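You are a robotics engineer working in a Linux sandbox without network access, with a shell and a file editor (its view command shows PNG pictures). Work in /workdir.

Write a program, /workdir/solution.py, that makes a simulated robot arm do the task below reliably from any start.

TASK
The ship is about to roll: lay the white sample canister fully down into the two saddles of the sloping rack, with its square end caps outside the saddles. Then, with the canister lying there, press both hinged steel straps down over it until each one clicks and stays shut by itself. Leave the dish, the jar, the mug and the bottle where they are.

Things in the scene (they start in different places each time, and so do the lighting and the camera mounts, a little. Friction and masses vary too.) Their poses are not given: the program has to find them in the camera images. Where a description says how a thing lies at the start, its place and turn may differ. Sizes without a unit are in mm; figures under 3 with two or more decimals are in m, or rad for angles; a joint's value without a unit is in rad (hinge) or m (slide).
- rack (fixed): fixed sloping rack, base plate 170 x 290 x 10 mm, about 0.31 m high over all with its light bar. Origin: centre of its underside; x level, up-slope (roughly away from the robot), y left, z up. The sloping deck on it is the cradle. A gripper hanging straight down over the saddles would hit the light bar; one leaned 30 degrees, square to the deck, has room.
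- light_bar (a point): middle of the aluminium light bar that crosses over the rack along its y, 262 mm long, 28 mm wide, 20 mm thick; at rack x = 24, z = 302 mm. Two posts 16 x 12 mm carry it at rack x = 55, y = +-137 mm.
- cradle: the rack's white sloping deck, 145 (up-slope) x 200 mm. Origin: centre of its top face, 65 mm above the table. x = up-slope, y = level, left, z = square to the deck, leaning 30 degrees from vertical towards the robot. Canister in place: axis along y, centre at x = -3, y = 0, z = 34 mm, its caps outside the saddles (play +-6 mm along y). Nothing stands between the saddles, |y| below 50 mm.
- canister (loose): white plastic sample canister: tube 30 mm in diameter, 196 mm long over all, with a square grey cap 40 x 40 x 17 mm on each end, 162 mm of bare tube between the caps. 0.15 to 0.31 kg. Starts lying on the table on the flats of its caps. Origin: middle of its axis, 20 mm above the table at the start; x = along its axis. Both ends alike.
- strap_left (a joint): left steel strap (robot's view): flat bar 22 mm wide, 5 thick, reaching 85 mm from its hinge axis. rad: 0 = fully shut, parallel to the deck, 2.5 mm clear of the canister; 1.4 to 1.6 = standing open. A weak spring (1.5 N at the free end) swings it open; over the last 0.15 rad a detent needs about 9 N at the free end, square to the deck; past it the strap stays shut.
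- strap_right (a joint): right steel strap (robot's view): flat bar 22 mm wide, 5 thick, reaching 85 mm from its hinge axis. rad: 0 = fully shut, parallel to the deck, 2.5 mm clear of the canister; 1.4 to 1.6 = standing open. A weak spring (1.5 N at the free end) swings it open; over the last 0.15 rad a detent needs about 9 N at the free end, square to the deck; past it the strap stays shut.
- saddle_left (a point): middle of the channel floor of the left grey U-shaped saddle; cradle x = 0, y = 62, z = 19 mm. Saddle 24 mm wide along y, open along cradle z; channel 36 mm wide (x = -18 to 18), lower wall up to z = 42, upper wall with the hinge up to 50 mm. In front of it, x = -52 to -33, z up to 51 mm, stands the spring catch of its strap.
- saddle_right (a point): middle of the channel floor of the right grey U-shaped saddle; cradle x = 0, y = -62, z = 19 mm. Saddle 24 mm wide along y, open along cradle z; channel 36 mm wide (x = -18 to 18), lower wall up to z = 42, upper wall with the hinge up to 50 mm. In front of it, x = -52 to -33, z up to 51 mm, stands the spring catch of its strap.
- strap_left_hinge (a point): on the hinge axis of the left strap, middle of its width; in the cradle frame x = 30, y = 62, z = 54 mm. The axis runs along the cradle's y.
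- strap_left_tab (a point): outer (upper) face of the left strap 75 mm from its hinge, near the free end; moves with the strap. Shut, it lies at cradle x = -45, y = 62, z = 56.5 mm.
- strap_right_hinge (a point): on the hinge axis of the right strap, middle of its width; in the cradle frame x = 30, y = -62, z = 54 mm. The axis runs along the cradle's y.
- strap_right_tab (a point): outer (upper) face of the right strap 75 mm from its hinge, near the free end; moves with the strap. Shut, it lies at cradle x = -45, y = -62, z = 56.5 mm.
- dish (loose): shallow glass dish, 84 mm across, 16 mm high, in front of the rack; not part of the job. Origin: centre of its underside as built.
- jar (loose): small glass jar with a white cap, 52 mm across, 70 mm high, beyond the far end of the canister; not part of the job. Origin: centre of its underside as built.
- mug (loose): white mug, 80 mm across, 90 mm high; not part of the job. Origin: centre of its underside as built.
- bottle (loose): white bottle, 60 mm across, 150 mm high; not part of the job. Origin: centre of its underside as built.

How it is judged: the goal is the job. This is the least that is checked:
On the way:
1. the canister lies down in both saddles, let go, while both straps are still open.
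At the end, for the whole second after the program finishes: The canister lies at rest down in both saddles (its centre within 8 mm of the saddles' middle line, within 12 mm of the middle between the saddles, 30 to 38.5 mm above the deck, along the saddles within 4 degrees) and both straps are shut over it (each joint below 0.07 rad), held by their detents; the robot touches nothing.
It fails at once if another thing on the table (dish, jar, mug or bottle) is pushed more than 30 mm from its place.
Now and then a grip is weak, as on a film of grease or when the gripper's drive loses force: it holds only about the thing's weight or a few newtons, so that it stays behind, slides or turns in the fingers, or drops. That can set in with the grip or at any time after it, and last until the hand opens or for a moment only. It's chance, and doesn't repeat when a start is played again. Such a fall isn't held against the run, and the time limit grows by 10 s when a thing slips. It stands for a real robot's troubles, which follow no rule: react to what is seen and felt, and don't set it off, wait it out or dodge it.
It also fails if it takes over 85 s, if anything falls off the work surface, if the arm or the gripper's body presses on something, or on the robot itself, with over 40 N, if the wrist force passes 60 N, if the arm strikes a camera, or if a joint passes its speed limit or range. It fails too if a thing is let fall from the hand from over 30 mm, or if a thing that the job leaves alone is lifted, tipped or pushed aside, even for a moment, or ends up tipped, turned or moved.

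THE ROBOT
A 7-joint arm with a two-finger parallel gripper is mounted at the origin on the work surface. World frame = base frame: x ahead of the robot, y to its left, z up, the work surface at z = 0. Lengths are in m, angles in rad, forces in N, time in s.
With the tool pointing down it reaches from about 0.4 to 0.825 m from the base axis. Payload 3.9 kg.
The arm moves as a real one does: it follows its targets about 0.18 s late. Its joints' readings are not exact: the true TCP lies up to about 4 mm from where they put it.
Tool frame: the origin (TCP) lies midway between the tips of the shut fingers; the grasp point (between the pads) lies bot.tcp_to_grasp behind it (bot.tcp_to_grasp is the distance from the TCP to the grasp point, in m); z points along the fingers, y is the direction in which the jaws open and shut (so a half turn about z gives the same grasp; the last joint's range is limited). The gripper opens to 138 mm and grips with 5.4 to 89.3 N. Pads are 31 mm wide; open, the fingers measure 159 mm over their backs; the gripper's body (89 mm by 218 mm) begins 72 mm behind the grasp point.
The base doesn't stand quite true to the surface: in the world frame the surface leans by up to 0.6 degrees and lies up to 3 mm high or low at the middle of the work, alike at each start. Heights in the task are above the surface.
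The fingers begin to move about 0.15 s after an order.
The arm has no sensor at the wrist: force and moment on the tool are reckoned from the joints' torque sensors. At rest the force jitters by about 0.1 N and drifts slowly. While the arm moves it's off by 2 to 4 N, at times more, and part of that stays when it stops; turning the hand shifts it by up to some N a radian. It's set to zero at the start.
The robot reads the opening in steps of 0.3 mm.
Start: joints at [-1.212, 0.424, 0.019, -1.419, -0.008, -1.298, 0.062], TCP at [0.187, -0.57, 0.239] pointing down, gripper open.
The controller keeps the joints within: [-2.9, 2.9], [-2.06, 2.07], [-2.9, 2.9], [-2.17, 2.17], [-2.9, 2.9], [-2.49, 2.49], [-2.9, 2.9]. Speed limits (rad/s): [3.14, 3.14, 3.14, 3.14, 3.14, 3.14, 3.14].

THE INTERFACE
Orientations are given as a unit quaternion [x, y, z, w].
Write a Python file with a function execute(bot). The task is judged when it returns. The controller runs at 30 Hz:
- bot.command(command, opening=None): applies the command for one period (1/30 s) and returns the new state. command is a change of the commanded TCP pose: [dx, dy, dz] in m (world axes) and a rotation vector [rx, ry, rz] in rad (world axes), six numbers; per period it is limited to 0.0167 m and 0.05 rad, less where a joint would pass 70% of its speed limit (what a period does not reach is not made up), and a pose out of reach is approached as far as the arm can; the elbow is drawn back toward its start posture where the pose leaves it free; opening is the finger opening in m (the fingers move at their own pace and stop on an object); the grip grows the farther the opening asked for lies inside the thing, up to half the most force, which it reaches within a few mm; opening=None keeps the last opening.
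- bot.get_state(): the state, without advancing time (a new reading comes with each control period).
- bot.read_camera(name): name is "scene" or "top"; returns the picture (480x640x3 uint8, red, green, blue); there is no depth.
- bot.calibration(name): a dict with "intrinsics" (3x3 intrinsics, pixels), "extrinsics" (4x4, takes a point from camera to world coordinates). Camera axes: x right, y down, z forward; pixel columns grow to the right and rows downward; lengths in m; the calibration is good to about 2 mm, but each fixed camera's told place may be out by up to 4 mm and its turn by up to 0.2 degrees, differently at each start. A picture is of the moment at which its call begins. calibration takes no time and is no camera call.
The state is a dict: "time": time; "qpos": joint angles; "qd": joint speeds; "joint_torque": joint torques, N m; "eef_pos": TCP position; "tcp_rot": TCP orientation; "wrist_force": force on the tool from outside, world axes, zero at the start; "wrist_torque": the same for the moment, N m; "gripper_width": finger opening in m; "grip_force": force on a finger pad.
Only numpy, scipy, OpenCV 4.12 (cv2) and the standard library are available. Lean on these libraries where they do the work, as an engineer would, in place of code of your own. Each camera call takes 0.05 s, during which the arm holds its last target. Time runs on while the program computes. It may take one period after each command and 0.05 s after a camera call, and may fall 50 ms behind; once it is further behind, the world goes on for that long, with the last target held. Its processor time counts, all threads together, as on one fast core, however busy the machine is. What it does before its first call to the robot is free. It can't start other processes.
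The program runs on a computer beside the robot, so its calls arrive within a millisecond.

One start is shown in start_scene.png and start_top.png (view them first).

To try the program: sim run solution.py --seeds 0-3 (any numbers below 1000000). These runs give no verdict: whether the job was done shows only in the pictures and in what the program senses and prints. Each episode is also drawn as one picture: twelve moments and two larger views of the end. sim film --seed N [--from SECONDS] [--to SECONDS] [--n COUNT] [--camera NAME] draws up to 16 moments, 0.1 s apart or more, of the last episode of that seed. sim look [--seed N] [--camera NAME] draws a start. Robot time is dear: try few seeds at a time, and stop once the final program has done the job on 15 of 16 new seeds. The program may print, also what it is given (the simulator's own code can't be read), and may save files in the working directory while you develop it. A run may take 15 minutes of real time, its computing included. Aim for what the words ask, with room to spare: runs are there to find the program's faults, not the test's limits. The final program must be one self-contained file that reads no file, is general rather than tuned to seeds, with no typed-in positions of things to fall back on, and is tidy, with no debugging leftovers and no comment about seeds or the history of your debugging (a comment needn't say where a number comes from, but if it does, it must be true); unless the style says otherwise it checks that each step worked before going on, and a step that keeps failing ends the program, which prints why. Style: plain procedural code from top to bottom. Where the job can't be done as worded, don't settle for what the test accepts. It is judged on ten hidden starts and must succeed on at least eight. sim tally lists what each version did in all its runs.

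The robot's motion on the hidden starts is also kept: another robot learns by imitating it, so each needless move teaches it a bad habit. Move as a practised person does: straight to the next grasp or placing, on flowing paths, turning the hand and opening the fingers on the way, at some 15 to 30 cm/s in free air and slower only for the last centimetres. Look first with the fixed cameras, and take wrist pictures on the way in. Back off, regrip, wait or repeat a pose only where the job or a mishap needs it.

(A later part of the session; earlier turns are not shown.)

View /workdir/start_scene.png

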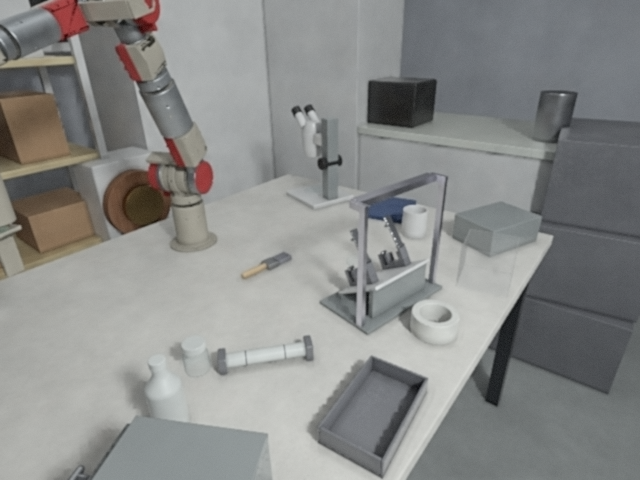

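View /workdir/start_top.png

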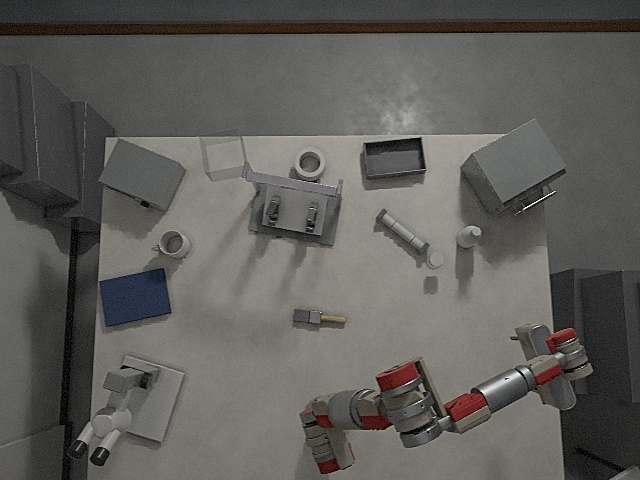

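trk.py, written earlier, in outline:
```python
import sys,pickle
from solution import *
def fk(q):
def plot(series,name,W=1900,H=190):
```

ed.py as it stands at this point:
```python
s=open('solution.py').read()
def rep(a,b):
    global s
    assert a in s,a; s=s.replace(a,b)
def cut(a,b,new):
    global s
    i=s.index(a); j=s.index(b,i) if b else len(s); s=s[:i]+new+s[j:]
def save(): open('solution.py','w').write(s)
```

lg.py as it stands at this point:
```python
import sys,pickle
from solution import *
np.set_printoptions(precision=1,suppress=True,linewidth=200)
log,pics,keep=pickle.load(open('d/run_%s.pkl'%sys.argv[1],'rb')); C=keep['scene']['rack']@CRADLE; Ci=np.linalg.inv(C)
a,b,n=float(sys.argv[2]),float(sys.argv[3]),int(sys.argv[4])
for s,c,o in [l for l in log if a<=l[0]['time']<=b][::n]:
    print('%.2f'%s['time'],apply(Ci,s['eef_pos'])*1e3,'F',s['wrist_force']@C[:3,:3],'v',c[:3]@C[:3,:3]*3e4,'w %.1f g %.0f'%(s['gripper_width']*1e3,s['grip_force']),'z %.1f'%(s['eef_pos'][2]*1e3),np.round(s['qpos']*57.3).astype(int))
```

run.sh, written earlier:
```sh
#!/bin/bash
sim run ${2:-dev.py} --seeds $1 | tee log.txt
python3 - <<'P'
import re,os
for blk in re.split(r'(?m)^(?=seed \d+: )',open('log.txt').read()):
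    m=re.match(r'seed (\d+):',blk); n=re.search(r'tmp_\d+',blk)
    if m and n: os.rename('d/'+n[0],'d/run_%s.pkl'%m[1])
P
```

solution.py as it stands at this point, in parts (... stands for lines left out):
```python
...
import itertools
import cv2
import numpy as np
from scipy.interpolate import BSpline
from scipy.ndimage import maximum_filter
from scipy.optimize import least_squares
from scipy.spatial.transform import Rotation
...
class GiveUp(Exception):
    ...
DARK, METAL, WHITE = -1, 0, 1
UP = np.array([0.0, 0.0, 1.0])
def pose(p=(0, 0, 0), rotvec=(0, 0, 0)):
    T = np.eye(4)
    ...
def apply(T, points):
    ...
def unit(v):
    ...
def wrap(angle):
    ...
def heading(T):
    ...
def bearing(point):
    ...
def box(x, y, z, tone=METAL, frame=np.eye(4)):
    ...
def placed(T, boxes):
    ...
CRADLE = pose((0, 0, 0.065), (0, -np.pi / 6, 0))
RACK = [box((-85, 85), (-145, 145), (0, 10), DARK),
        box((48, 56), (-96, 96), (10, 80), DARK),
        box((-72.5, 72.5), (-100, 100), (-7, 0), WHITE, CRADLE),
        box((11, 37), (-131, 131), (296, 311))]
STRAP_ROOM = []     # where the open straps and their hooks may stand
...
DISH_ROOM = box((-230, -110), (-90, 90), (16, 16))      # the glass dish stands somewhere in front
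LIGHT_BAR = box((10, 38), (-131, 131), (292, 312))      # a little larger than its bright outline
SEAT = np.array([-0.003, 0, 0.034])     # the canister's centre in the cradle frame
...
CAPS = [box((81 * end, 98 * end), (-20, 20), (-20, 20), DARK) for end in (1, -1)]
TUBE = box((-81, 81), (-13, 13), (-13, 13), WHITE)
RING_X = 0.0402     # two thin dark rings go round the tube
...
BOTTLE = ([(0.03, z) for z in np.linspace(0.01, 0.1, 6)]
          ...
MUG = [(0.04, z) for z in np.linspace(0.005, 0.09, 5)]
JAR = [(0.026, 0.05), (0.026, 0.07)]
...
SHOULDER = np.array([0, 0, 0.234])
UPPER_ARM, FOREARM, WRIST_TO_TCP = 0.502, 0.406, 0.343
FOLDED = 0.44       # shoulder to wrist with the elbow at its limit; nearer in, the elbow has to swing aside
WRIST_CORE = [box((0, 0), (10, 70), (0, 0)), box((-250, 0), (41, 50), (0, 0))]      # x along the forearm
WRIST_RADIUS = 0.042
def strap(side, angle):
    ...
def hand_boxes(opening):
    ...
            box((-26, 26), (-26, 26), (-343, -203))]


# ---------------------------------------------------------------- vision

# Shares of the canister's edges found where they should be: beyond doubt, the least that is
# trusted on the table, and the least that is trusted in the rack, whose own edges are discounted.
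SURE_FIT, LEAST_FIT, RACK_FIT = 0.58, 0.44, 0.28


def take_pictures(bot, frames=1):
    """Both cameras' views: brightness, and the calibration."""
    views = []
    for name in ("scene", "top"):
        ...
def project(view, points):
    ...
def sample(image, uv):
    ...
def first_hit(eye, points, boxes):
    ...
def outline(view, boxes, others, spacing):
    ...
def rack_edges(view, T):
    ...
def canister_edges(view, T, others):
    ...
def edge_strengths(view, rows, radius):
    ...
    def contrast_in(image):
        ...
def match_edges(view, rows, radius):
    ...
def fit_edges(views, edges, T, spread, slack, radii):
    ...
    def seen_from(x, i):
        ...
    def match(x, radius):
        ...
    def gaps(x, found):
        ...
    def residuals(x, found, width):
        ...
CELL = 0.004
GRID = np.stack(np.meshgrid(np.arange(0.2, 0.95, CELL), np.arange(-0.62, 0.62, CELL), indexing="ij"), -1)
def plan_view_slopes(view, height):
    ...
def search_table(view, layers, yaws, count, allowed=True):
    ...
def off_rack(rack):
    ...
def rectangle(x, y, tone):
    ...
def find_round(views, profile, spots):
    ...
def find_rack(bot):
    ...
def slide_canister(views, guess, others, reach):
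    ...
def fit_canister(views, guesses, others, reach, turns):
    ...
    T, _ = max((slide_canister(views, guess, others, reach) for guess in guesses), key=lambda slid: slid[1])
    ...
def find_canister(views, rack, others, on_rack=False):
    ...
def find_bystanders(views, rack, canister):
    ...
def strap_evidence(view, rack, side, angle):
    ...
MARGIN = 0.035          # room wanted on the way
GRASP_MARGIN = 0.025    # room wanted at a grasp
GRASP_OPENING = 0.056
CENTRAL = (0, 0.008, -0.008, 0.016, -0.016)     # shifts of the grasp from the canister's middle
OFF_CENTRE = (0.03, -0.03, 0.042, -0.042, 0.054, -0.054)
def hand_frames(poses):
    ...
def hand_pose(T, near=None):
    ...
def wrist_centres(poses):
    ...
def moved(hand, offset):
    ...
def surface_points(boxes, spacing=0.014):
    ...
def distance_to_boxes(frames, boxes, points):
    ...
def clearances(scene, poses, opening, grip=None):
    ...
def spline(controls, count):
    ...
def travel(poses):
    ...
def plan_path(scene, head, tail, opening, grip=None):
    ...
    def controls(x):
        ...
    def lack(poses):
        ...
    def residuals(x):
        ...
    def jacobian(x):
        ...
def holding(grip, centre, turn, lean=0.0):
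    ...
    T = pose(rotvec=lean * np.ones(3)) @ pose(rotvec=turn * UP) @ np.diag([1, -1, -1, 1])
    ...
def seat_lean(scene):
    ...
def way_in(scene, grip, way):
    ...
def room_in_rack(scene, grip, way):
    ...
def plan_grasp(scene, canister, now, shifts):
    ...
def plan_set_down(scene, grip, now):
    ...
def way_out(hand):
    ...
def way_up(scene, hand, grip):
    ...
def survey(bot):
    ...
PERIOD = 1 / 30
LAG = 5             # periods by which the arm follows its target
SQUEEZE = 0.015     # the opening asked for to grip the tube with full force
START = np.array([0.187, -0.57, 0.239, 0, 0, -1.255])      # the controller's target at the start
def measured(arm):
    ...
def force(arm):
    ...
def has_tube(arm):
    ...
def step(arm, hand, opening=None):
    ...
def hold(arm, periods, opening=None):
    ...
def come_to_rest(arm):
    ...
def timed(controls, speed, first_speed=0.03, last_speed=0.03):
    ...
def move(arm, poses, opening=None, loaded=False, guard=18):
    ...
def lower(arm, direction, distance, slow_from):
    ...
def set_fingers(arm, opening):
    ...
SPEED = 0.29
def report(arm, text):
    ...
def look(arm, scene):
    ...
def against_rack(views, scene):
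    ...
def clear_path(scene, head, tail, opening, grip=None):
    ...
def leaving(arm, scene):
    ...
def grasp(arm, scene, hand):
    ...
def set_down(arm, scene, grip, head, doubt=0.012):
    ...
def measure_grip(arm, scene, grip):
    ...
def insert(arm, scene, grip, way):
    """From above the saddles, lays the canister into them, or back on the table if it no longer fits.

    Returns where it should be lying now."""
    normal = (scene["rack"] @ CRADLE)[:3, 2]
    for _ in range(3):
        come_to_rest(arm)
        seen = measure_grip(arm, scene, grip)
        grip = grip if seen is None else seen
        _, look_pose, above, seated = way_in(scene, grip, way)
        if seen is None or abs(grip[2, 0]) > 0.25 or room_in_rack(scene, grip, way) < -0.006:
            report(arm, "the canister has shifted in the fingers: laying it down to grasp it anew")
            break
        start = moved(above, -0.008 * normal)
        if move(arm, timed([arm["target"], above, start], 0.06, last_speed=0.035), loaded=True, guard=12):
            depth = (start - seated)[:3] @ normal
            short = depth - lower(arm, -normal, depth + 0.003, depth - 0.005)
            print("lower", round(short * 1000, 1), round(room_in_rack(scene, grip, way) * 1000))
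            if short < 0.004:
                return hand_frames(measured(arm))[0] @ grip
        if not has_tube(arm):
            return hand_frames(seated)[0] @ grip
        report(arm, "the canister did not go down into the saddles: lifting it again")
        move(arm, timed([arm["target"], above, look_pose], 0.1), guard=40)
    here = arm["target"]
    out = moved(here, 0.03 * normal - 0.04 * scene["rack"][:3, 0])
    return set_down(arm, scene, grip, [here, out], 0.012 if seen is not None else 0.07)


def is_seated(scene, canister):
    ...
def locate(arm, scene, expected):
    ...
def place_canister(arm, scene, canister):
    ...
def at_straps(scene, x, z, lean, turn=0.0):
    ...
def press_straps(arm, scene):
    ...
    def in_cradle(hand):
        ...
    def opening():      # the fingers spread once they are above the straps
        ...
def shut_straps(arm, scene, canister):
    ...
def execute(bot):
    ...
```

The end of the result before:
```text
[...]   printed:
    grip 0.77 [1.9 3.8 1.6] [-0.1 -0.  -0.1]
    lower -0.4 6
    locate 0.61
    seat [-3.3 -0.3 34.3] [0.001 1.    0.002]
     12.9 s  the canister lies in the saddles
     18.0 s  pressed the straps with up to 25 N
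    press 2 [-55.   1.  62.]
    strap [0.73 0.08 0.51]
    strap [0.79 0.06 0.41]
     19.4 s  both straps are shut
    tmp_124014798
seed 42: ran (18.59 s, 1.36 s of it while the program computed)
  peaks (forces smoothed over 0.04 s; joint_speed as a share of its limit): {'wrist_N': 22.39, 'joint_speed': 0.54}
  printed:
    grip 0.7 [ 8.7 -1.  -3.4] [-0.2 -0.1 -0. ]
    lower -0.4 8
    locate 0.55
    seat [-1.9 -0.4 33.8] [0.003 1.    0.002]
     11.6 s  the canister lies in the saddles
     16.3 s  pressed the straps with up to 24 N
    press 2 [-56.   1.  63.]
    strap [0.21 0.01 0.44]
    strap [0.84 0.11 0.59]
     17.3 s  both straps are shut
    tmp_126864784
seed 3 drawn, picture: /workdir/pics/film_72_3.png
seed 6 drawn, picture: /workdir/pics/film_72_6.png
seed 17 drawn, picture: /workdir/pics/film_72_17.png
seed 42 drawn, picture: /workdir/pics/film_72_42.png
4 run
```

```bash
cd /workdir; cat > dv.py <<'E'
from trk import *
np.set_printoptions(precision=1,suppress=True,linewidth=220)
for s in sys.argv[1].split(','):
    t,q,qd,E,J,log,keep=load(s); C=keep['scene']['rack']@CRADLE
    L=apply(np.linalg.inv(C),np.array([l[0]['eef_pos'] for l in log]))*1e3; w=np.array([l[0]['gripper_width'] for l in log]); F=np.array([l[0]['wrist_force'] for l in log])@C[:3,:3]
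    k=np.where((w<.035)&(np.abs(L[:,1])<35)&(L[:,2]<78)&(np.abs(L[:,0])<25))[0][::4]
    print(s,'t %.1f'%t[k[0]],'q3 range',np.degrees([q[:,2].min(),q[:,2].max()]),'q7',np.degrees([q[:,6].min(),q[:,6].max()]))
    for n,v in (('z',L[k,2]),('x',L[k,0]),('y',L[k,1]),('Fz',F[k,2]),('Fy',F[k,1]),('Fx',F[k,0])): print('  ',n.ljust(2),' '.join('%5.1f'%a for a in v))
E
python3 dv.py 3,6,17,42; sim film --seed 3 --from 5.5 --to 12 --n 12
```

View /workdir/pics/film_72_3.png

```text
3 t 15.6 q3 range [-15.3  18. ] q7 [-28.7 109.5]
   z   77.4  75.3  74.0  73.0  69.3  63.6  57.8  53.0  48.0  42.9  37.8  32.7  27.8  24.1  21.2  21.0
   x   -8.8  -9.7 -10.7 -10.1  -7.8  -5.1  -3.5  -2.8  -2.8  -3.2  -3.6  -4.0  -3.6  -3.7  -3.7  -3.7
   y  -18.0 -17.7 -17.5 -17.1 -15.9 -14.4 -13.6 -13.4 -13.2 -13.1 -12.9 -12.7 -12.7 -10.9  -8.7  -8.7
   Fz  -2.8  -3.5  -2.9  -2.1  -1.4  -1.4  -2.0  -1.7  -2.0  -1.3  -1.7  -1.2  -1.0  -1.0   1.1  22.5
   Fy  -1.7  -1.8  -2.4  -2.9  -2.3  -2.6  -1.9  -1.6  -2.2  -0.8  -0.7  -0.0  -0.4  -1.1  -0.9   3.4
   Fx  -1.4   0.0   0.4  -0.9  -1.5  -2.4  -3.0  -3.9  -4.3  -3.9  -2.6  -1.2   1.0   0.7  -0.2  -1.1
6 t 9.4 q3 range [-74.1  12.6] q7 [-45.7  26.4]
   z   77.0  73.9  72.5  72.7  71.2  67.5  62.5  57.6  52.7  47.5  42.3  37.2  32.1  27.8  24.9  22.5  21.2  21.2
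   x  -12.9 -10.4  -9.3 -10.1  -8.2  -4.2  -0.8   1.3   2.9   2.4   2.1   1.9   1.8   1.7   1.6   1.6   1.4   1.4
   y   16.8  13.2  10.1  12.9  13.3  12.8  13.1  10.0   8.4   9.4  10.0  10.3  10.5  10.4  10.5  10.5  10.8  10.8
   Fz  -2.1  -1.8  -2.0  -2.0  -1.5   0.4   0.1   0.8   0.6   1.6   1.4   1.4   0.9   0.3   0.7   1.1  19.8  23.3
   Fy  -6.2  -5.7  -5.6  -6.0  -4.4  -4.0  -4.0  -4.1  -4.0  -4.3  -4.2  -4.8  -5.3  -5.1  -5.1  -4.8  -8.1  -9.2
   Fx  -4.3  -4.1  -2.9  -3.5  -4.3  -4.2  -4.0  -5.4  -4.1  -4.7  -4.3  -5.5  -4.9  -3.8  -3.5  -3.5  -1.9  -1.0
17 t 10.1 q3 range [-83.9  22.1] q7 [-92.5   3.4]
   z   78.0  74.9  73.7  73.4  72.9  70.3  65.1  59.1  53.9  48.9  43.9  38.8  33.8  28.7  24.9  22.2  20.1  19.9
   x  -13.2 -11.0 -10.0 -10.3  -9.4  -5.9  -2.1   1.0   2.4   2.6   2.7   2.7   2.7   2.7   2.7   2.2   1.9   1.8
   y   22.9  19.7  16.2  16.9  17.4  17.4  17.6  17.2  16.1  16.5  16.9  17.1  17.2  17.2  17.2  16.9  16.8  16.9
   Fz   0.8   0.7   0.4   0.1  -0.0  -0.0   0.4  -0.2   0.3  -0.4  -0.0   0.0  -0.4   0.6   0.8   1.2  14.8  27.2
   Fy  -1.2  -0.4  -1.6  -1.8  -1.6  -3.7  -2.0  -1.4  -2.1  -3.5  -2.7  -2.9  -3.9  -3.1  -2.9  -2.9  -3.6  -6.3
   Fx  -0.5  -0.6   0.3  -0.3  -0.5  -1.1  -0.4   0.1   0.4   0.2   0.5   0.1   1.2   1.8   1.8   1.8   1.0   0.4
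42 t 8.8 q3 range [-42.5  15.1] q7 [ -1.5 125.7]
   z   77.0  74.5  73.4  73.2  73.2  72.7  70.5  66.3  61.7  56.6  51.2  45.9  40.7  35.7  31.0  28.0  25.6  24.6  24.5
   x  -10.1  -8.8  -8.5  -9.4 -10.6 -10.3  -6.5  -2.1   0.4  -0.2  -1.6  -2.9  -4.3  -3.8  -3.1  -2.1  -1.6  -1.6  -1.5
   y    3.8  -0.4  -4.5  -1.9  -0.7  -1.0  -1.9  -3.6  -9.5 -10.2  -9.9  -9.9 -10.2 -10.1  -9.4  -8.8  -8.6  -8.4  -8.3
   Fz  -1.8  -2.4  -2.9  -3.3  -3.0  -2.8  -1.6  -1.4  -2.4  -1.8  -0.6  -1.4  -1.0  -0.7  -1.8  -0.5  -0.8  18.6   2.2
   Fy  -0.0   0.1  -1.4  -2.0  -3.0  -3.0  -2.3  -2.5  -0.6  -1.6  -2.5  -1.8  -2.0  -2.8  -2.6  -2.5  -2.8  -4.1  -4.0
   Fx   0.0   1.0   1.9   2.7   3.4   2.0  -0.4   0.7   2.1   2.7   1.7   1.3   1.3   1.1   0.8   0.8   0.6  -0.7   1.9
picture: /workdir/pics/part_1_3.png
```

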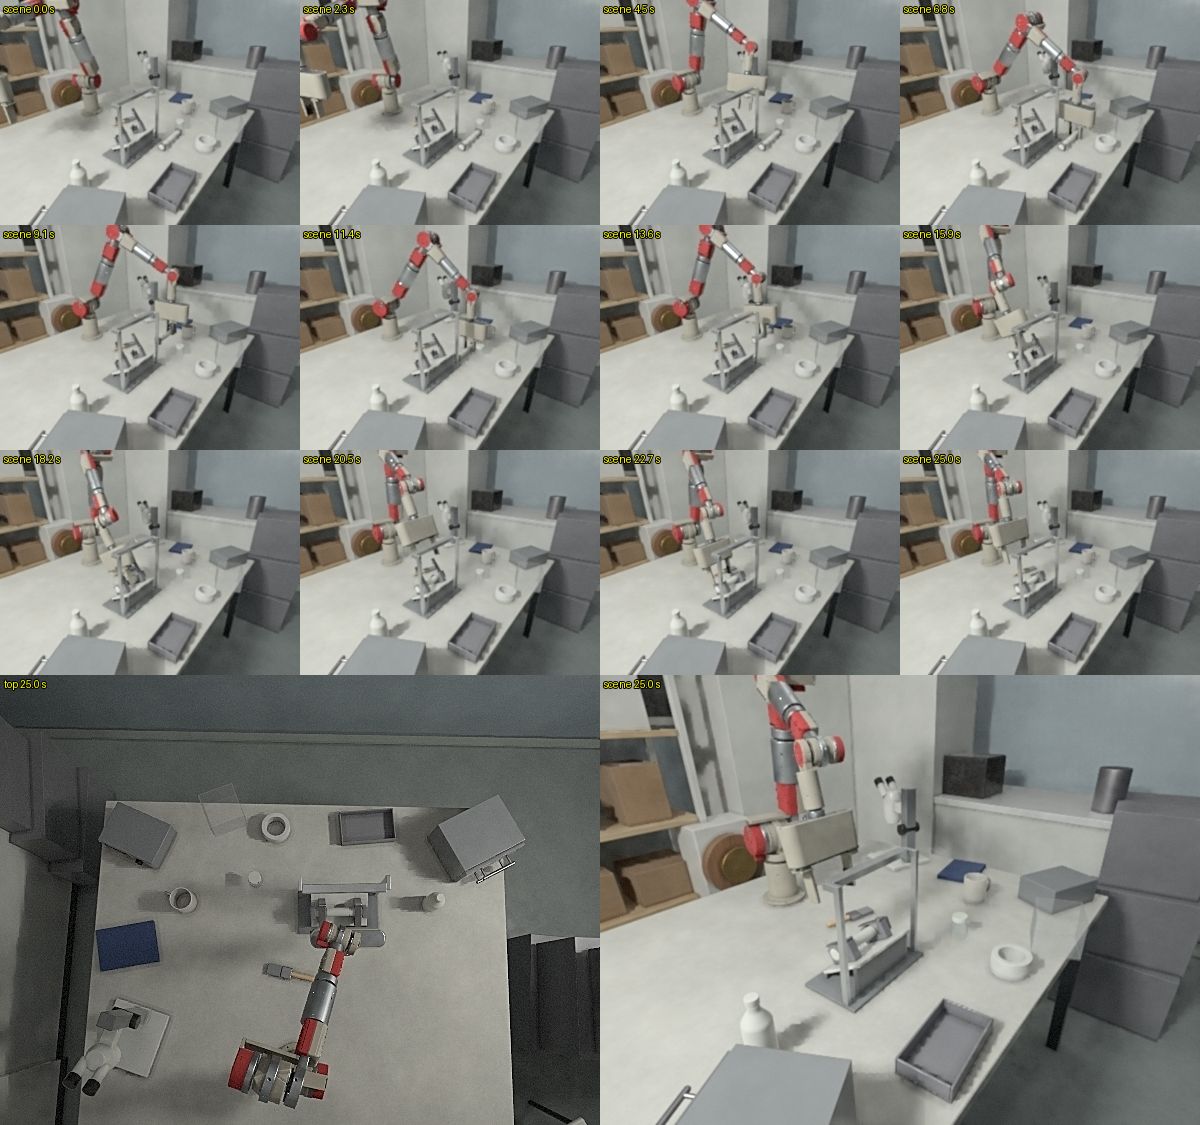

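```bash
cd /workdir; python3 - <<'E'
from ed import *
rep("0.58, 0.44, 0.28","0.5, 0.42, 0.28")
rep('timed([arm["target"], above, start], 0.06','timed([arm["target"], moved(above, 0.005 * normal), above, start], 0.06')
rep('''        move(arm, timed([arm["target"], above, look_pose], 0.1), guard=40)
''','''        scene["lean"] = min(scene["lean"] + 0.05, 0.7)      # more room between the hand and the straps
        move(arm, timed([arm["target"], above, way_in(scene, grip, way)[1]], 0.1), guard=40)
''')
rep("_, look_pose, above, seated = way_in(scene, grip, way)","above, seated = way_in(scene, grip, way)[2:]")
save()
E
./run.sh 100-107 | grep -v drawn
```

```text
seed 100: ran (18.81 s, 1.38 s of it while the program computed)
  peaks (forces smoothed over 0.04 s; joint_speed as a share of its limit): {'wrist_N': 22.48, 'joint_speed': 0.27}
  printed:
    grip 0.63 [-2.9  0.   0. ] [-0.1  0.3 -0.1]
    lower 0.4 6
    locate 0.58
    seat [-4.2  3.9 34.5] [ 0.005 -1.    -0.   ]
     12.1 s  the canister lies in the saddles
     16.5 s  pressed the straps with up to 23 N
    press 2 [-56.   1.  61.]
    strap [0.44 0.14 0.52]
    strap [0.62 0.17 0.38]
     17.5 s  both straps are shut
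    tmp_121421903
seed 101: stopped at 8.16 s: the arm or the gripper's body pressed on something with over 40 N (gripper body/arm wrist3 on bin_c1) (8.16 s, 1.69 s of it while the program computed)
  peaks (forces smoothed over 0.04 s; joint_speed as a share of its limit): {'wrist_N': 40.69, 'joint_speed': 0.23}
  printed:
      6.3 s  bumped into something: backing off
    locate 0.52
    seat [ 180.9  288.7 -156. ] [-0.776  0.441  0.45 ]
    tmp_127798949
seed 102: ran (23.04 s, 1.54 s of it while the program computed)
  peaks (forces smoothed over 0.04 s; joint_speed as a share of its limit): {'wrist_N': 20.6, 'joint_speed': 0.69}
  printed:
    grip 0.71 [-1.5  2.4  1.9] [-0.2  0.1 -0. ]
    lower 0.5 5
    locate 0.59
    seat [-2.2 -2.5 34.8] [-0.002  1.    -0.004]
     14.1 s  the canister lies in the saddles
     20.0 s  pressed the straps with up to 22 N
    press 0 [-52.  -1.  61.]
    strap [0.74 0.03 0.72]
    strap [0.62 0.07 0.38]
     21.7 s  both straps are shut
    tmp_126916579
seed 103: ran (20.07 s, 1.48 s of it while the program computed)
  peaks (forces smoothed over 0.04 s; joint_speed as a share of its limit): {'wrist_N': 23.18, 'joint_speed': 0.38}
  printed:
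    grip 0.66 [-3.6  0.6  0.3] [ 0.  -0.2 -0. ]
    lower 1.9 5
    locate 0.58
    seat [-2.4  0.3 33.6] [ 0.001 -1.    -0.   ]
     13.1 s  the canister lies in the saddles
     17.6 s  pressed the straps with up to 24 N
    press 3 [-56.  -1.  64.]
    strap [0.72 0.   0.63]
    strap [0.7  0.12 0.78]
     18.8 s  both straps are shut
    tmp_125919604
seed 104: ran (18.8 s, 1.5 s of it while the program computed)
  peaks (forces smoothed over 0.04 s; joint_speed as a share of its limit): {'wrist_N': 23.78, 'joint_speed': 0.47}
  printed:
    grip 0.64 [2.9 3.6 0.8] [ 0.  -0.1 -0.1]
    lower -0.8 3
    locate 0.62
    seat [-3.  -0.3 35. ] [0.    1.    0.002]
     12.1 s  the canister lies in the saddles
     16.5 s  pressed the straps with up to 26 N
    press 2 [-55.   1.  62.]
    strap [0.55 0.24 0.48]
    strap [0.64 0.04 0.38]
     17.5 s  both straps are shut
    tmp_126885019
seed 105: ran (18.16 s, 1.39 s of it while the program computed)
  peaks (forces smoothed over 0.04 s; joint_speed as a share of its limit): {'wrist_N': 23.37, 'joint_speed': 0.43}
  printed:
    grip 0.72 [1.1 0.5 1.3] [-0.1  0.1 -0.2]
    lower 0.1 6
    locate 0.58
    seat [-3.4 -0.2 33.7] [0.002 1.    0.001]
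     11.1 s  the canister lies in the saddles
     15.8 s  pressed the straps with up to 22 N
    press 1 [-56.   1.  59.]
    strap [0.75 0.08 0.48]
    strap [0.82 0.02 0.53]
     16.9 s  both straps are shut
    tmp_127010788
seed 106: ran (19.6 s, 1.47 s of it while the program computed)
  peaks (forces smoothed over 0.04 s; joint_speed as a share of its limit): {'wrist_N': 24.71, 'joint_speed': 0.53}
  printed:
    grip 0.73 [-0.8  0.7 -0.6] [-0.4  0.1 -0. ]
    lower 0.7 6
    locate 0.8
    seat [-3.   1.2 34.4] [-0.007  1.     0.001]
     12.7 s  the canister lies in the saddles
     17.3 s  pressed the straps with up to 26 N
    press 0 [-57.  -0.  61.]
    strap [0.7  0.03 0.74]
    strap [0.61 0.11 0.7 ]
     18.3 s  both straps are shut
    tmp_123035134
seed 107: ran (17.25 s, 1.38 s of it while the program computed)
  peaks (forces smoothed over 0.04 s; joint_speed as a share of its limit): {'wrist_N': 23.16, 'joint_speed': 0.38}
  printed:
    grip 0.69 [-1.2 -3.8 -1.9] [ 0.   0.1 -0.1]
    lower -0.5 10
    locate 0.56
    seat [-3.4 -0.6 35. ] [-0.002  1.     0.006]
     10.7 s  the canister lies in the saddles
     14.9 s  pressed the straps with up to 26 N
    press 2 [-57.  -0.  65.]
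    strap [0.59 0.29 0.61]
    strap [0.52 0.07 0.74]
     15.9 s  both straps are shut
    tmp_126816189
8 run
```

```bash
cd /workdir; python3 lg.py 101 5 8.2 3; python3 - <<'E'
from trk import *
for s in (101,102):
    t,q,qd,E,J,log,keep=load(s); sc=keep['scene']; print(sc['rack'][:3,3],np.degrees([heading(sc['rack']),sc['lean']]),keep['can'][:3,3],np.degrees(heading(keep['can'])))
    k=np.abs(qd).max(1); print(s,[(round(t[i],1),int(np.abs(qd[i]).argmax()+1),round(k[i],1)) for i in np.where(k>1.4)[0][::3]])
E
python3 lg.py 102 7 22 8; python3 trk.py 102; ls -t pics | grep _101
```

```bash
cd /workdir; cp $(ls -t pics/film*_101.png | head -1) b.png
```

View /workdir/b.png

```text
5.00 [108.5 276.   44.7] F [-3.   0.8  1.7] v [ 200.1   47.8 -198.4] w 55.9 g 0 z 155.6 [   2   20   23 -102  -16  -61   65]
5.10 [128.1 284.6  25.7] F [-3.  -1.3  3.3] v [ 196.8   14.9 -204.2] w 55.9 g 0 z 149.0 [  2  24  23 -98 -16 -62  64]
5.20 [148.  288.8   5.9] F [-1.8 -1.8  1.8] v [ 186.4  -14.3 -211.6] w 55.9 g 0 z 141.8 [  3  27  22 -94 -17 -63  62]
5.30 [167.5 289.6 -14.6] F [-1.9 -1.7  2.9] v [ 164.9  -37.7 -224.8] w 55.9 g 0 z 133.9 [  2  30  22 -90 -17 -64  60]
5.40 [185.8 290.2 -35.9] F [-1.4  0.   2.5] v [ 107.3  -44.3 -227.5] w 55.9 g 0 z 124.7 [  2  33  22 -85 -17 -64  57]
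5.50 [201.5 285.5 -58.5] F [-2.9  0.4  1. ] v [  18.7  -25.7 -201.6] w 55.9 g 0 z 113.0 [  1  36  22 -82 -17 -65  54]
5.60 [211.5 278.1 -80.7] F [-0.8 -1.2 -0. ] v [ -59.2  -12.1 -214. ] w 55.9 g 0 z 98.8 [  1  39  22 -79 -17 -65  52]
5.70 [ 213.2  270.5 -101.7] F [-0.9 -1.4  2.7] v [ -70.3   -2.9 -149.6] w 55.9 g 0 z 81.6 [  0  41  22 -77 -17 -65  50]
5.80 [ 209.3  270.7 -120.8] F [-1.3 -0.9  2.6] v [ -58.    -0.7 -107.9] w 55.9 g 0 z 63.0 [  0  43  21 -77 -17 -64  49]
5.90 [ 204.3  271.2 -136.7] F [-0.9 -1.3  2.8] v [-44.4  -0.1 -78.8] w 55.9 g 0 z 46.8 [  1  44  21 -76 -17 -62  48]
6.00 [ 199.5  275.  -148.8] F [-2.5 -0.6  2.6] v [-33.7   0.  -58.8] w 55.9 g 0 z 33.9 [  1  45  20 -76 -16 -61  48]
6.10 [ 196.1  277.3 -157.6] F [-2.5 -0.5  2.9] v [-25.6   0.1 -44.4] w 55.9 g 0 z 24.5 [  2  46  19 -76 -16 -60  48]
6.20 [ 195.1  278.5 -163.5] F [ 0.2 -1.2  9.6] v [-17.3   0.  -29.8] w 55.9 g 0 z 19.0 [  2  46  19 -76 -16 -59  47]
6.30 [ 197.3  279.2 -165.8] F [ 3.3 -4.6 24.6] v [203.6  -0.4 353.1] w 55.9 g 0 z 18.0 [  2  47  18 -76 -15 -59  47]
6.40 [ 197.7  279.6 -166.2] F [ 3.  -4.  18.4] v [0. 0. 0.] w 55.9 g 0 z 17.9 [  3  47  17 -76 -15 -59  46]
6.50 [ 197.2  279.8 -165.5] F [ 3.4 -2.8 12.6] v [0. 0. 0.] w 55.9 g 0 z 18.2 [  3  47  17 -76 -14 -59  46]
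6.60 [ 196.6  280.2 -164.9] F [ 4.  -2.6 10.4] v [0. 0. 0.] w 55.9 g 0 z 18.4 [  3  47  16 -76 -14 -59  47]
6.70 [ 196.4  280.2 -164.7] F [ 4.1 -2.1  8.3] v [0. 0. 0.] w 55.0 g 0 z 18.5 [  4  47  16 -76 -13 -59  46]
6.80 [ 196.2  280.1 -164.5] F [ 3.8 -1.7  7. ] v [0. 0. 0.] w 49.0 g 0 z 18.6 [  4  47  15 -76 -13 -59  46]
7.00 [ 195.7  280.2 -164. ] F [ 3.  -1.6  6.2] v [0. 0. 0.] w 48.1 g 0 z 18.8 [  4  47  15 -75 -12 -59  46]
7.26 [ 195.5  280.2 -163.8] F [ 2.7 -1.3  5.6] v [-18.4   6.2 -36.7] w 48.1 g 0 z 18.9 [  5  47  14 -75 -12 -59  45]
7.36 [ 195.4  280.  -163.7] F [ 2.5 -1.5  6.6] v [-20.3   6.8 -40.5] w 52.4 g 0 z 18.9 [  5  47  14 -75 -12 -59  45]
7.46 [ 196.6  279.5 -164.7] F [ 2.8 -4.  16. ] v [-15.   5. -30.] w 55.6 g 0 z 18.6 [  5  47  14 -75 -12 -59  44]
7.56 [ 198.4  280.  -166.5] F [ 4.1 -4.  23.6] v [0. 0. 0.] w 55.9 g 0 z 18.0 [  5  47  13 -75 -12 -58  44]
7.66 [ 199.6  280.5 -167.6] F [ 4.  -4.9 26.7] v [0. 0. 0.] w 55.9 g 0 z 17.6 [  5  47  13 -75 -11 -58  44]
7.76 [ 200.1  280.6 -168. ] F [ 4.8 -4.8 27.5] v [-31.9   2.9 -13.9] w 55.9 g 0 z 17.5 [  6  47  13 -75 -11 -58  43]
7.86 [ 200.2  280.7 -168.3] F [ 6.2 -5.1 31.1] v [-45.9   4.2 -19.9] w 55.9 g 0 z 17.4 [  6  47  12 -75 -11 -58  43]
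7.96 [ 200.5  281.  -168.6] F [ 7.1 -5.7 36.4] v [-34.8   3.2 -15.1] w 55.9 g 0 z 17.2 [  6  47  12 -75 -10 -58  43]
8.06 [ 202.4  282.1 -170. ] F [ 7.4 -5.8 35.4] v [-9.8  0.9 -4.2] w 55.9 g 0 z 17.0 [  6  47  12 -74 -10 -58  43]
[ 0.47889167 -0.164394   -0.00196957] [ 2.55159524 30.        ] [0.69979541 0.13267341 0.01755993] 155.87816444212044
101 []
[ 0.47453046  0.08367138 -0.00192185] [-5.79050335 30.        ] [ 0.65663342 -0.09498933  0.0174948 ] 70.8190533467677
102 [(np.float64(9.5), 1, np.float64(1.5)), (np.float64(9.6), 1, np.float64(1.6)), (np.float64(9.7), 1, np.float64(1.9)), (np.float64(9.8), 1, np.float64(2.1)), (np.float64(9.9), 1, np.float64(2.2)), (np.float64(10.0), 1, np.float64(2.1)), (np.float64(10.1), 1, np.float64(1.4)), (np.float64(12.2), 5, np.float64(1.7)), (np.float64(12.3), 5, np.float64(1.7))]
7.01 [ 146.9 -141.4 -149.7] F [-1.4 -1.4 -4.2] v [57.8 26.9 86.3] w 29.4 g 45 z 8.1 [-12  42  12 -87 -10 -53 -67]
7.28 [ 164.6 -134.7 -123.9] F [-0.1  1.1 -3.3] v [ 97.5 -22.1 190.2] w 29.4 g 45 z 39.2 [-11  40  12 -85  -9 -56 -67]
7.54 [ 189.2 -125.5  -78.5] F [ 0.3  3.4 -4.4] v [  -0.4 -218.3  174.5] w 29.4 g 45 z 90.9 [-11  37  13 -82  -7 -63 -70]
7.81 [ 191.7 -179.8  -33.3] F [ 1.   0.6 -3. ] v [ -92.1 -189.6  191.3] w 29.4 g 45 z 131.2 [-17  35  13 -79  -4 -71 -79]
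8.07 [ 174.3 -241.1   19. ] F [ 0.9 -0.3 -4.9] v [-166.   -65.6  221.3] w 29.4 g 45 z 167.5 [-24  31  13 -81  -1 -74 -90]
8.34 [ 133.  -260.1   78.9] F [ 2.2  0.4 -3.3] v [-180.8   42.6  209.4] w 29.4 g 45 z 198.4 [-28  22  11 -90   3 -71 -98]
8.61 [  86.1 -251.1  136.1] F [ 0.5 -1.8 -2.5] v [-158.5  171.2  154.8] w 29.4 g 45 z 224.1 [ -29   11    8 -102    6  -66 -105]
8.88 [  41.9 -207.5  178.5] F [-0.3 -0.4  0.3] v [-98.4 202.9  14.4] w 29.4 g 45 z 238.4 [ -25   -1    7 -113    9  -61 -105]
9.14 [  13.6 -152.4  188. ] F [ 0.2 -0.3 -2.1] v [-26.8  63.5 -11.1] w 29.4 g 45 z 232.3 [ -18   -8    8 -121    8  -56  -99]
9.41 [   3.5 -126.9  185.4] F [-0.2 -1.5 -3. ] v [-27.5  68.  -19.3] w 29.4 g 45 z 224.9 [  -6   -9    2 -123    6  -52  -92]
9.68 [  -4.1 -114.9  182. ] F [-0.5 -0.7 -1.4] v [-28.2  73.4 -28. ] w 29.4 g 45 z 218.2 [  18   -8  -16 -124    0  -50  -82]
9.94 [-12.3 -98.2 175.2] F [-0.   0.7 -0.9] v [-28.4  80.5 -37.6] w 29.4 g 45 z 208.2 [  50   -8  -39 -124   -7  -47  -69]
10.21 [-12.3 -74.9 166.3] F [-0.6 -0.5 -0.9] v [-26.9  92.5 -52.8] w 29.4 g 45 z 200.4 [  73   -7  -54 -124  -11  -46  -59]
10.47 [-19.5 -51.7 149.3] F [ 0.5 -0.7 -1.3] v [-18.5 112.2 -80.5] w 29.4 g 45 z 182.1 [  87    1  -68 -124   -4  -41  -62]
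10.74 [-26.1 -13.1 128.6] F [-0.3  0.9 -1.6] v [  34.7  107.6 -121.8] w 29.4 g 45 z 160.9 [  87   14  -70 -124   15  -35  -77]
11.01 [-17.7  11.  100. ] F [-0.5  0.5 -1.3] v [ 45.9  17.5 -49.8] w 29.4 g 45 z 140.5 [  84   24  -70 -124   31  -30  -90]
11.28 [-5.4 17.5 84. ] F [-0.2  0.7 -0.9] v [ 25.9   1.1 -19.9] w 29.4 g 45 z 132.8 [  82   28  -69 -124   39  -27  -96]
11.54 [ 1.1  9.2 76.9] F [-0.3  1.  -2.9] v [0. 0. 0.] w 29.4 g 45 z 130.0 [  81   29  -69 -124   41  -25  -99]
11.91 [ 0.2  8.2 74.7] F [-0.1  1.6 -2. ] v [  1.3  19.3 -26.9] w 29.4 g 45 z 127.7 [  81   30  -69 -124   43  -24 -100]
12.18 [-1.9 10.5 67.7] F [ 0.5 -2.  -1.5] v [  0.8  10.9 -55.5] w 29.4 g 45 z 120.5 [  82   37  -75 -124   60  -28 -116]
12.44 [-4.9 13.9 54.6] F [-2.8  1.3 -1.5] v [ -0.  -0. -38.] w 29.4 g 45 z 107.7 [  79   53  -85 -124   81  -43 -134]
12.71 [ 0.7 12.7 47. ] F [-2.9  0.5 -0.8] v [ -0.  -0. -38.] w 29.4 g 45 z 104.0 [  78   56  -86 -124   85  -46 -137]
12.97 [ 1.9 13.1 38.1] F [-1.4  0.  -0.3] v [ -0.  -0. -38.] w 29.4 g 45 z 96.9 [  76   56  -85 -124   87  -45 -139]
13.24 [ 1.  13.1 27.5] F [-1.5  0.9  0.4] v [ -0.   0. -17.] w 29.4 g 45 z 87.3 [  75   57  -83 -124   89  -45 -140]
13.51 [ 0.5 12.8 21.3] F [-1.   1.2  0.9] v [ -0.   0. -17.] w 29.4 g 45 z 81.8 [  74   57  -83 -124   90  -44 -141]
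13.78 [ 0.5 13.2 20.2] F [-1.  -0.   4.4] v [0. 0. 0.] w 30.5 g 0 z 80.8 [  74   57  -82 -124   90  -44 -141]
14.14 [-0.3 13.1 20.1] F [-0.3  1.4  0.8] v [-0. -0. 38.] w 48.1 g 0 z 80.3 [  74   57  -82 -124   90  -44 -141]
14.41 [ 0.5 13.1 26.8] F [ 0.2  0.3 -2.1] v [-0.4 -0.4 94.4] w 48.1 g 0 z 86.5 [  75   57  -83 -124   89  -45 -140]
14.68 [ 1.3 13.3 52.4] F [ 0.9  0.5 -3.9] v [-33.5 -34.5 178.4] w 48.1 g 0 z 109.0 [  78   57  -88 -124   85  -47 -136]
14.94 [-4.3 11.4 94.7] F [ 0.7 -1.9 -2.3] v [-16.5 -21.7  89.5] w 48.1 g 0 z 142.6 [  83   57  -95 -124   79  -52 -123]
15.21 [-10.8   3.2 121.3] F [ 0.9  0.7 -2.2] v [ 3.4 -5.1 58.1] w 48.1 g 0 z 162.3 [  83   57 -100 -124   75  -58 -105]
15.47 [-10.6   1.7 138.2] F [ 0.9 -0.9 -2.8] v [13.2 -1.5 44.1] w 48.1 g 0 z 177.0 [  83   57 -103 -122   72  -62  -90]
15.74 [ -6.9  -0.2 150. ] F [ 0.1  0.9 -1.5] v [23.2 -0.3 33.7] w 53.9 g 0 z 189.1 [  82   58 -104 -120   70  -66  -77]
16.01 [ -0.8  -0.9 159.1] F [-0.8  1.  -1.2] v [35.  -0.  23.5] w 113.8 g 0 z 200.0 [  80   58 -106 -118   69  -69  -66]
16.27 [  8.2  -1.2 165.6] F [-1.4  0.2 -0.4] v [45.2 -0.  13.8] w 116.9 g 0 z 210.1 [  79   58 -106 -117   68  -71  -58]
16.54 [ 20.1  -0.8 169.2] F [-2.2  0.6 -0.1] v [54.9  0.   1.2] w 116.9 g 0 z 219.2 [  78   58 -107 -115   67  -73  -51]
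16.81 [ 36.   -2.1 171. ] F [-1.5 -0.4 -1. ] v [ 73.5  -0.  -27.8] w 116.9 g 0 z 228.9 [  76   57 -107 -113   67  -73  -45]
17.07 [ 54.7  -0.  159.5] F [-0.8 -0.5  1.2] v [   8.     0.  -161.4] w 116.9 g 0 z 228.3 [  74   56 -103 -110   66  -71  -38]
17.34 [ 62.8  -2.  127.8] F [ 1.8 -1.2  1.3] v [-70.3   0.   -7. ] w 116.9 g 0 z 205.1 [  72   54  -97 -110   66  -66  -36]
17.61 [ 45.6  -1.1 118.7] F [ 2.5  0.7 -0.5] v [-70.5  -0.   -4.5] w 116.9 g 0 z 188.6 [  74   52  -94 -112   65  -62  -34]
17.88 [ 26.1  -1.3 116.6] F [ 2.8  0.5 -0.8] v [-75.9   0.   -7.6] w 116.9 g 1 z 176.9 [  75   51  -93 -114   63  -60  -33]
18.14 [  5.3  -1.3 114.4] F [ 4.2 -1.2  1.2] v [-78.9   0.  -16.1] w 116.9 g 1 z 164.5 [  77   50  -92 -116   63  -60  -33]
18.41 [-16.3  -1.5 111. ] F [3.3 0.8 3.1] v [-80.1   0.  -35.5] w 116.9 g 1 z 150.7 [  77   50  -92 -118   63  -59  -33]
18.68 [-37.   -0.5 101. ] F [3.  0.2 3.1] v [-35.7  -0.  -48.2] w 116.9 g 1 z 131.6 [  77   51  -90 -119   64  -59  -35]
18.94 [-47.9  -0.6  88.6] F [3.8 1.8 2.7] v [  0.   0. -24.] w 116.9 g 1 z 115.4 [  76   52  -88 -120   66  -58  -36]
19.21 [-50.9  -0.7  81.1] F [2.  0.7 3.9] v [  0.   0. -24.] w 116.9 g 1 z 107.4 [  76   52  -87 -121   66  -57  -36]
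19.48 [-52.2  -0.8  75.2] F [ 0.5 -0.1  4.4] v [  0.   0. -24.] w 116.9 g 1 z 101.7 [  75   52  -86 -121   67  -56  -37]
19.74 [-51.9  -0.8  69.3] F [ 0.3  2.4 19.4] v [  0.   0. -24.] w 116.9 g 9 z 96.7 [  74   52  -85 -121   68  -56  -37]
20.01 [-52.7  -0.8  62.5] F [-2.   0.4  5.9] v [  0.   0. -24.] w 116.9 g 2 z 90.4 [  73   52  -84 -121   68  -55  -38]
20.27 [-50.3  -4.8  60.8] F [ 0.8 -1.6 -1.1] v [ 15.1   0.  141.7] w 116.9 g 0 z 90.2 [  73   52  -84 -121   68  -55  -38]
20.54 [-48.4  -2.7  90.6] F [-1.2 -1.  -0.9] v [20.3 -0.  83.6] w 116.9 g 0 z 116.9 [  76   52  -88 -120   65  -59  -35]
20.81 [-42.2   0.6 115.8] F [-1.1  0.6 -2. ] v [20.7 -0.  64.3] w 116.9 g 0 z 141.8 [  78   51  -91 -118   61  -62  -33]
21.07 [-36.   -0.6 133.6] F [-0.9  0.7 -1.2] v [21.1  0.  55. ] w 116.9 g 0 z 160.2 [  78   50  -93 -116   59  -65  -31]
21.34 [-29.4  -3.6 148. ] F [-0.4  1.5 -1.5] v [21.4  0.  49.4] w 116.9 g 0 z 176.0 [  78   50  -95 -115   57  -68  -29]
21.61 [-24.1  -2.1 161.3] F [ 0.3  0.5 -1.2] v [0. 0. 0.] w 116.9 g 0 z 190.1 [  79   48  -95 -113   54  -69  -27]
film_80_101.png
```

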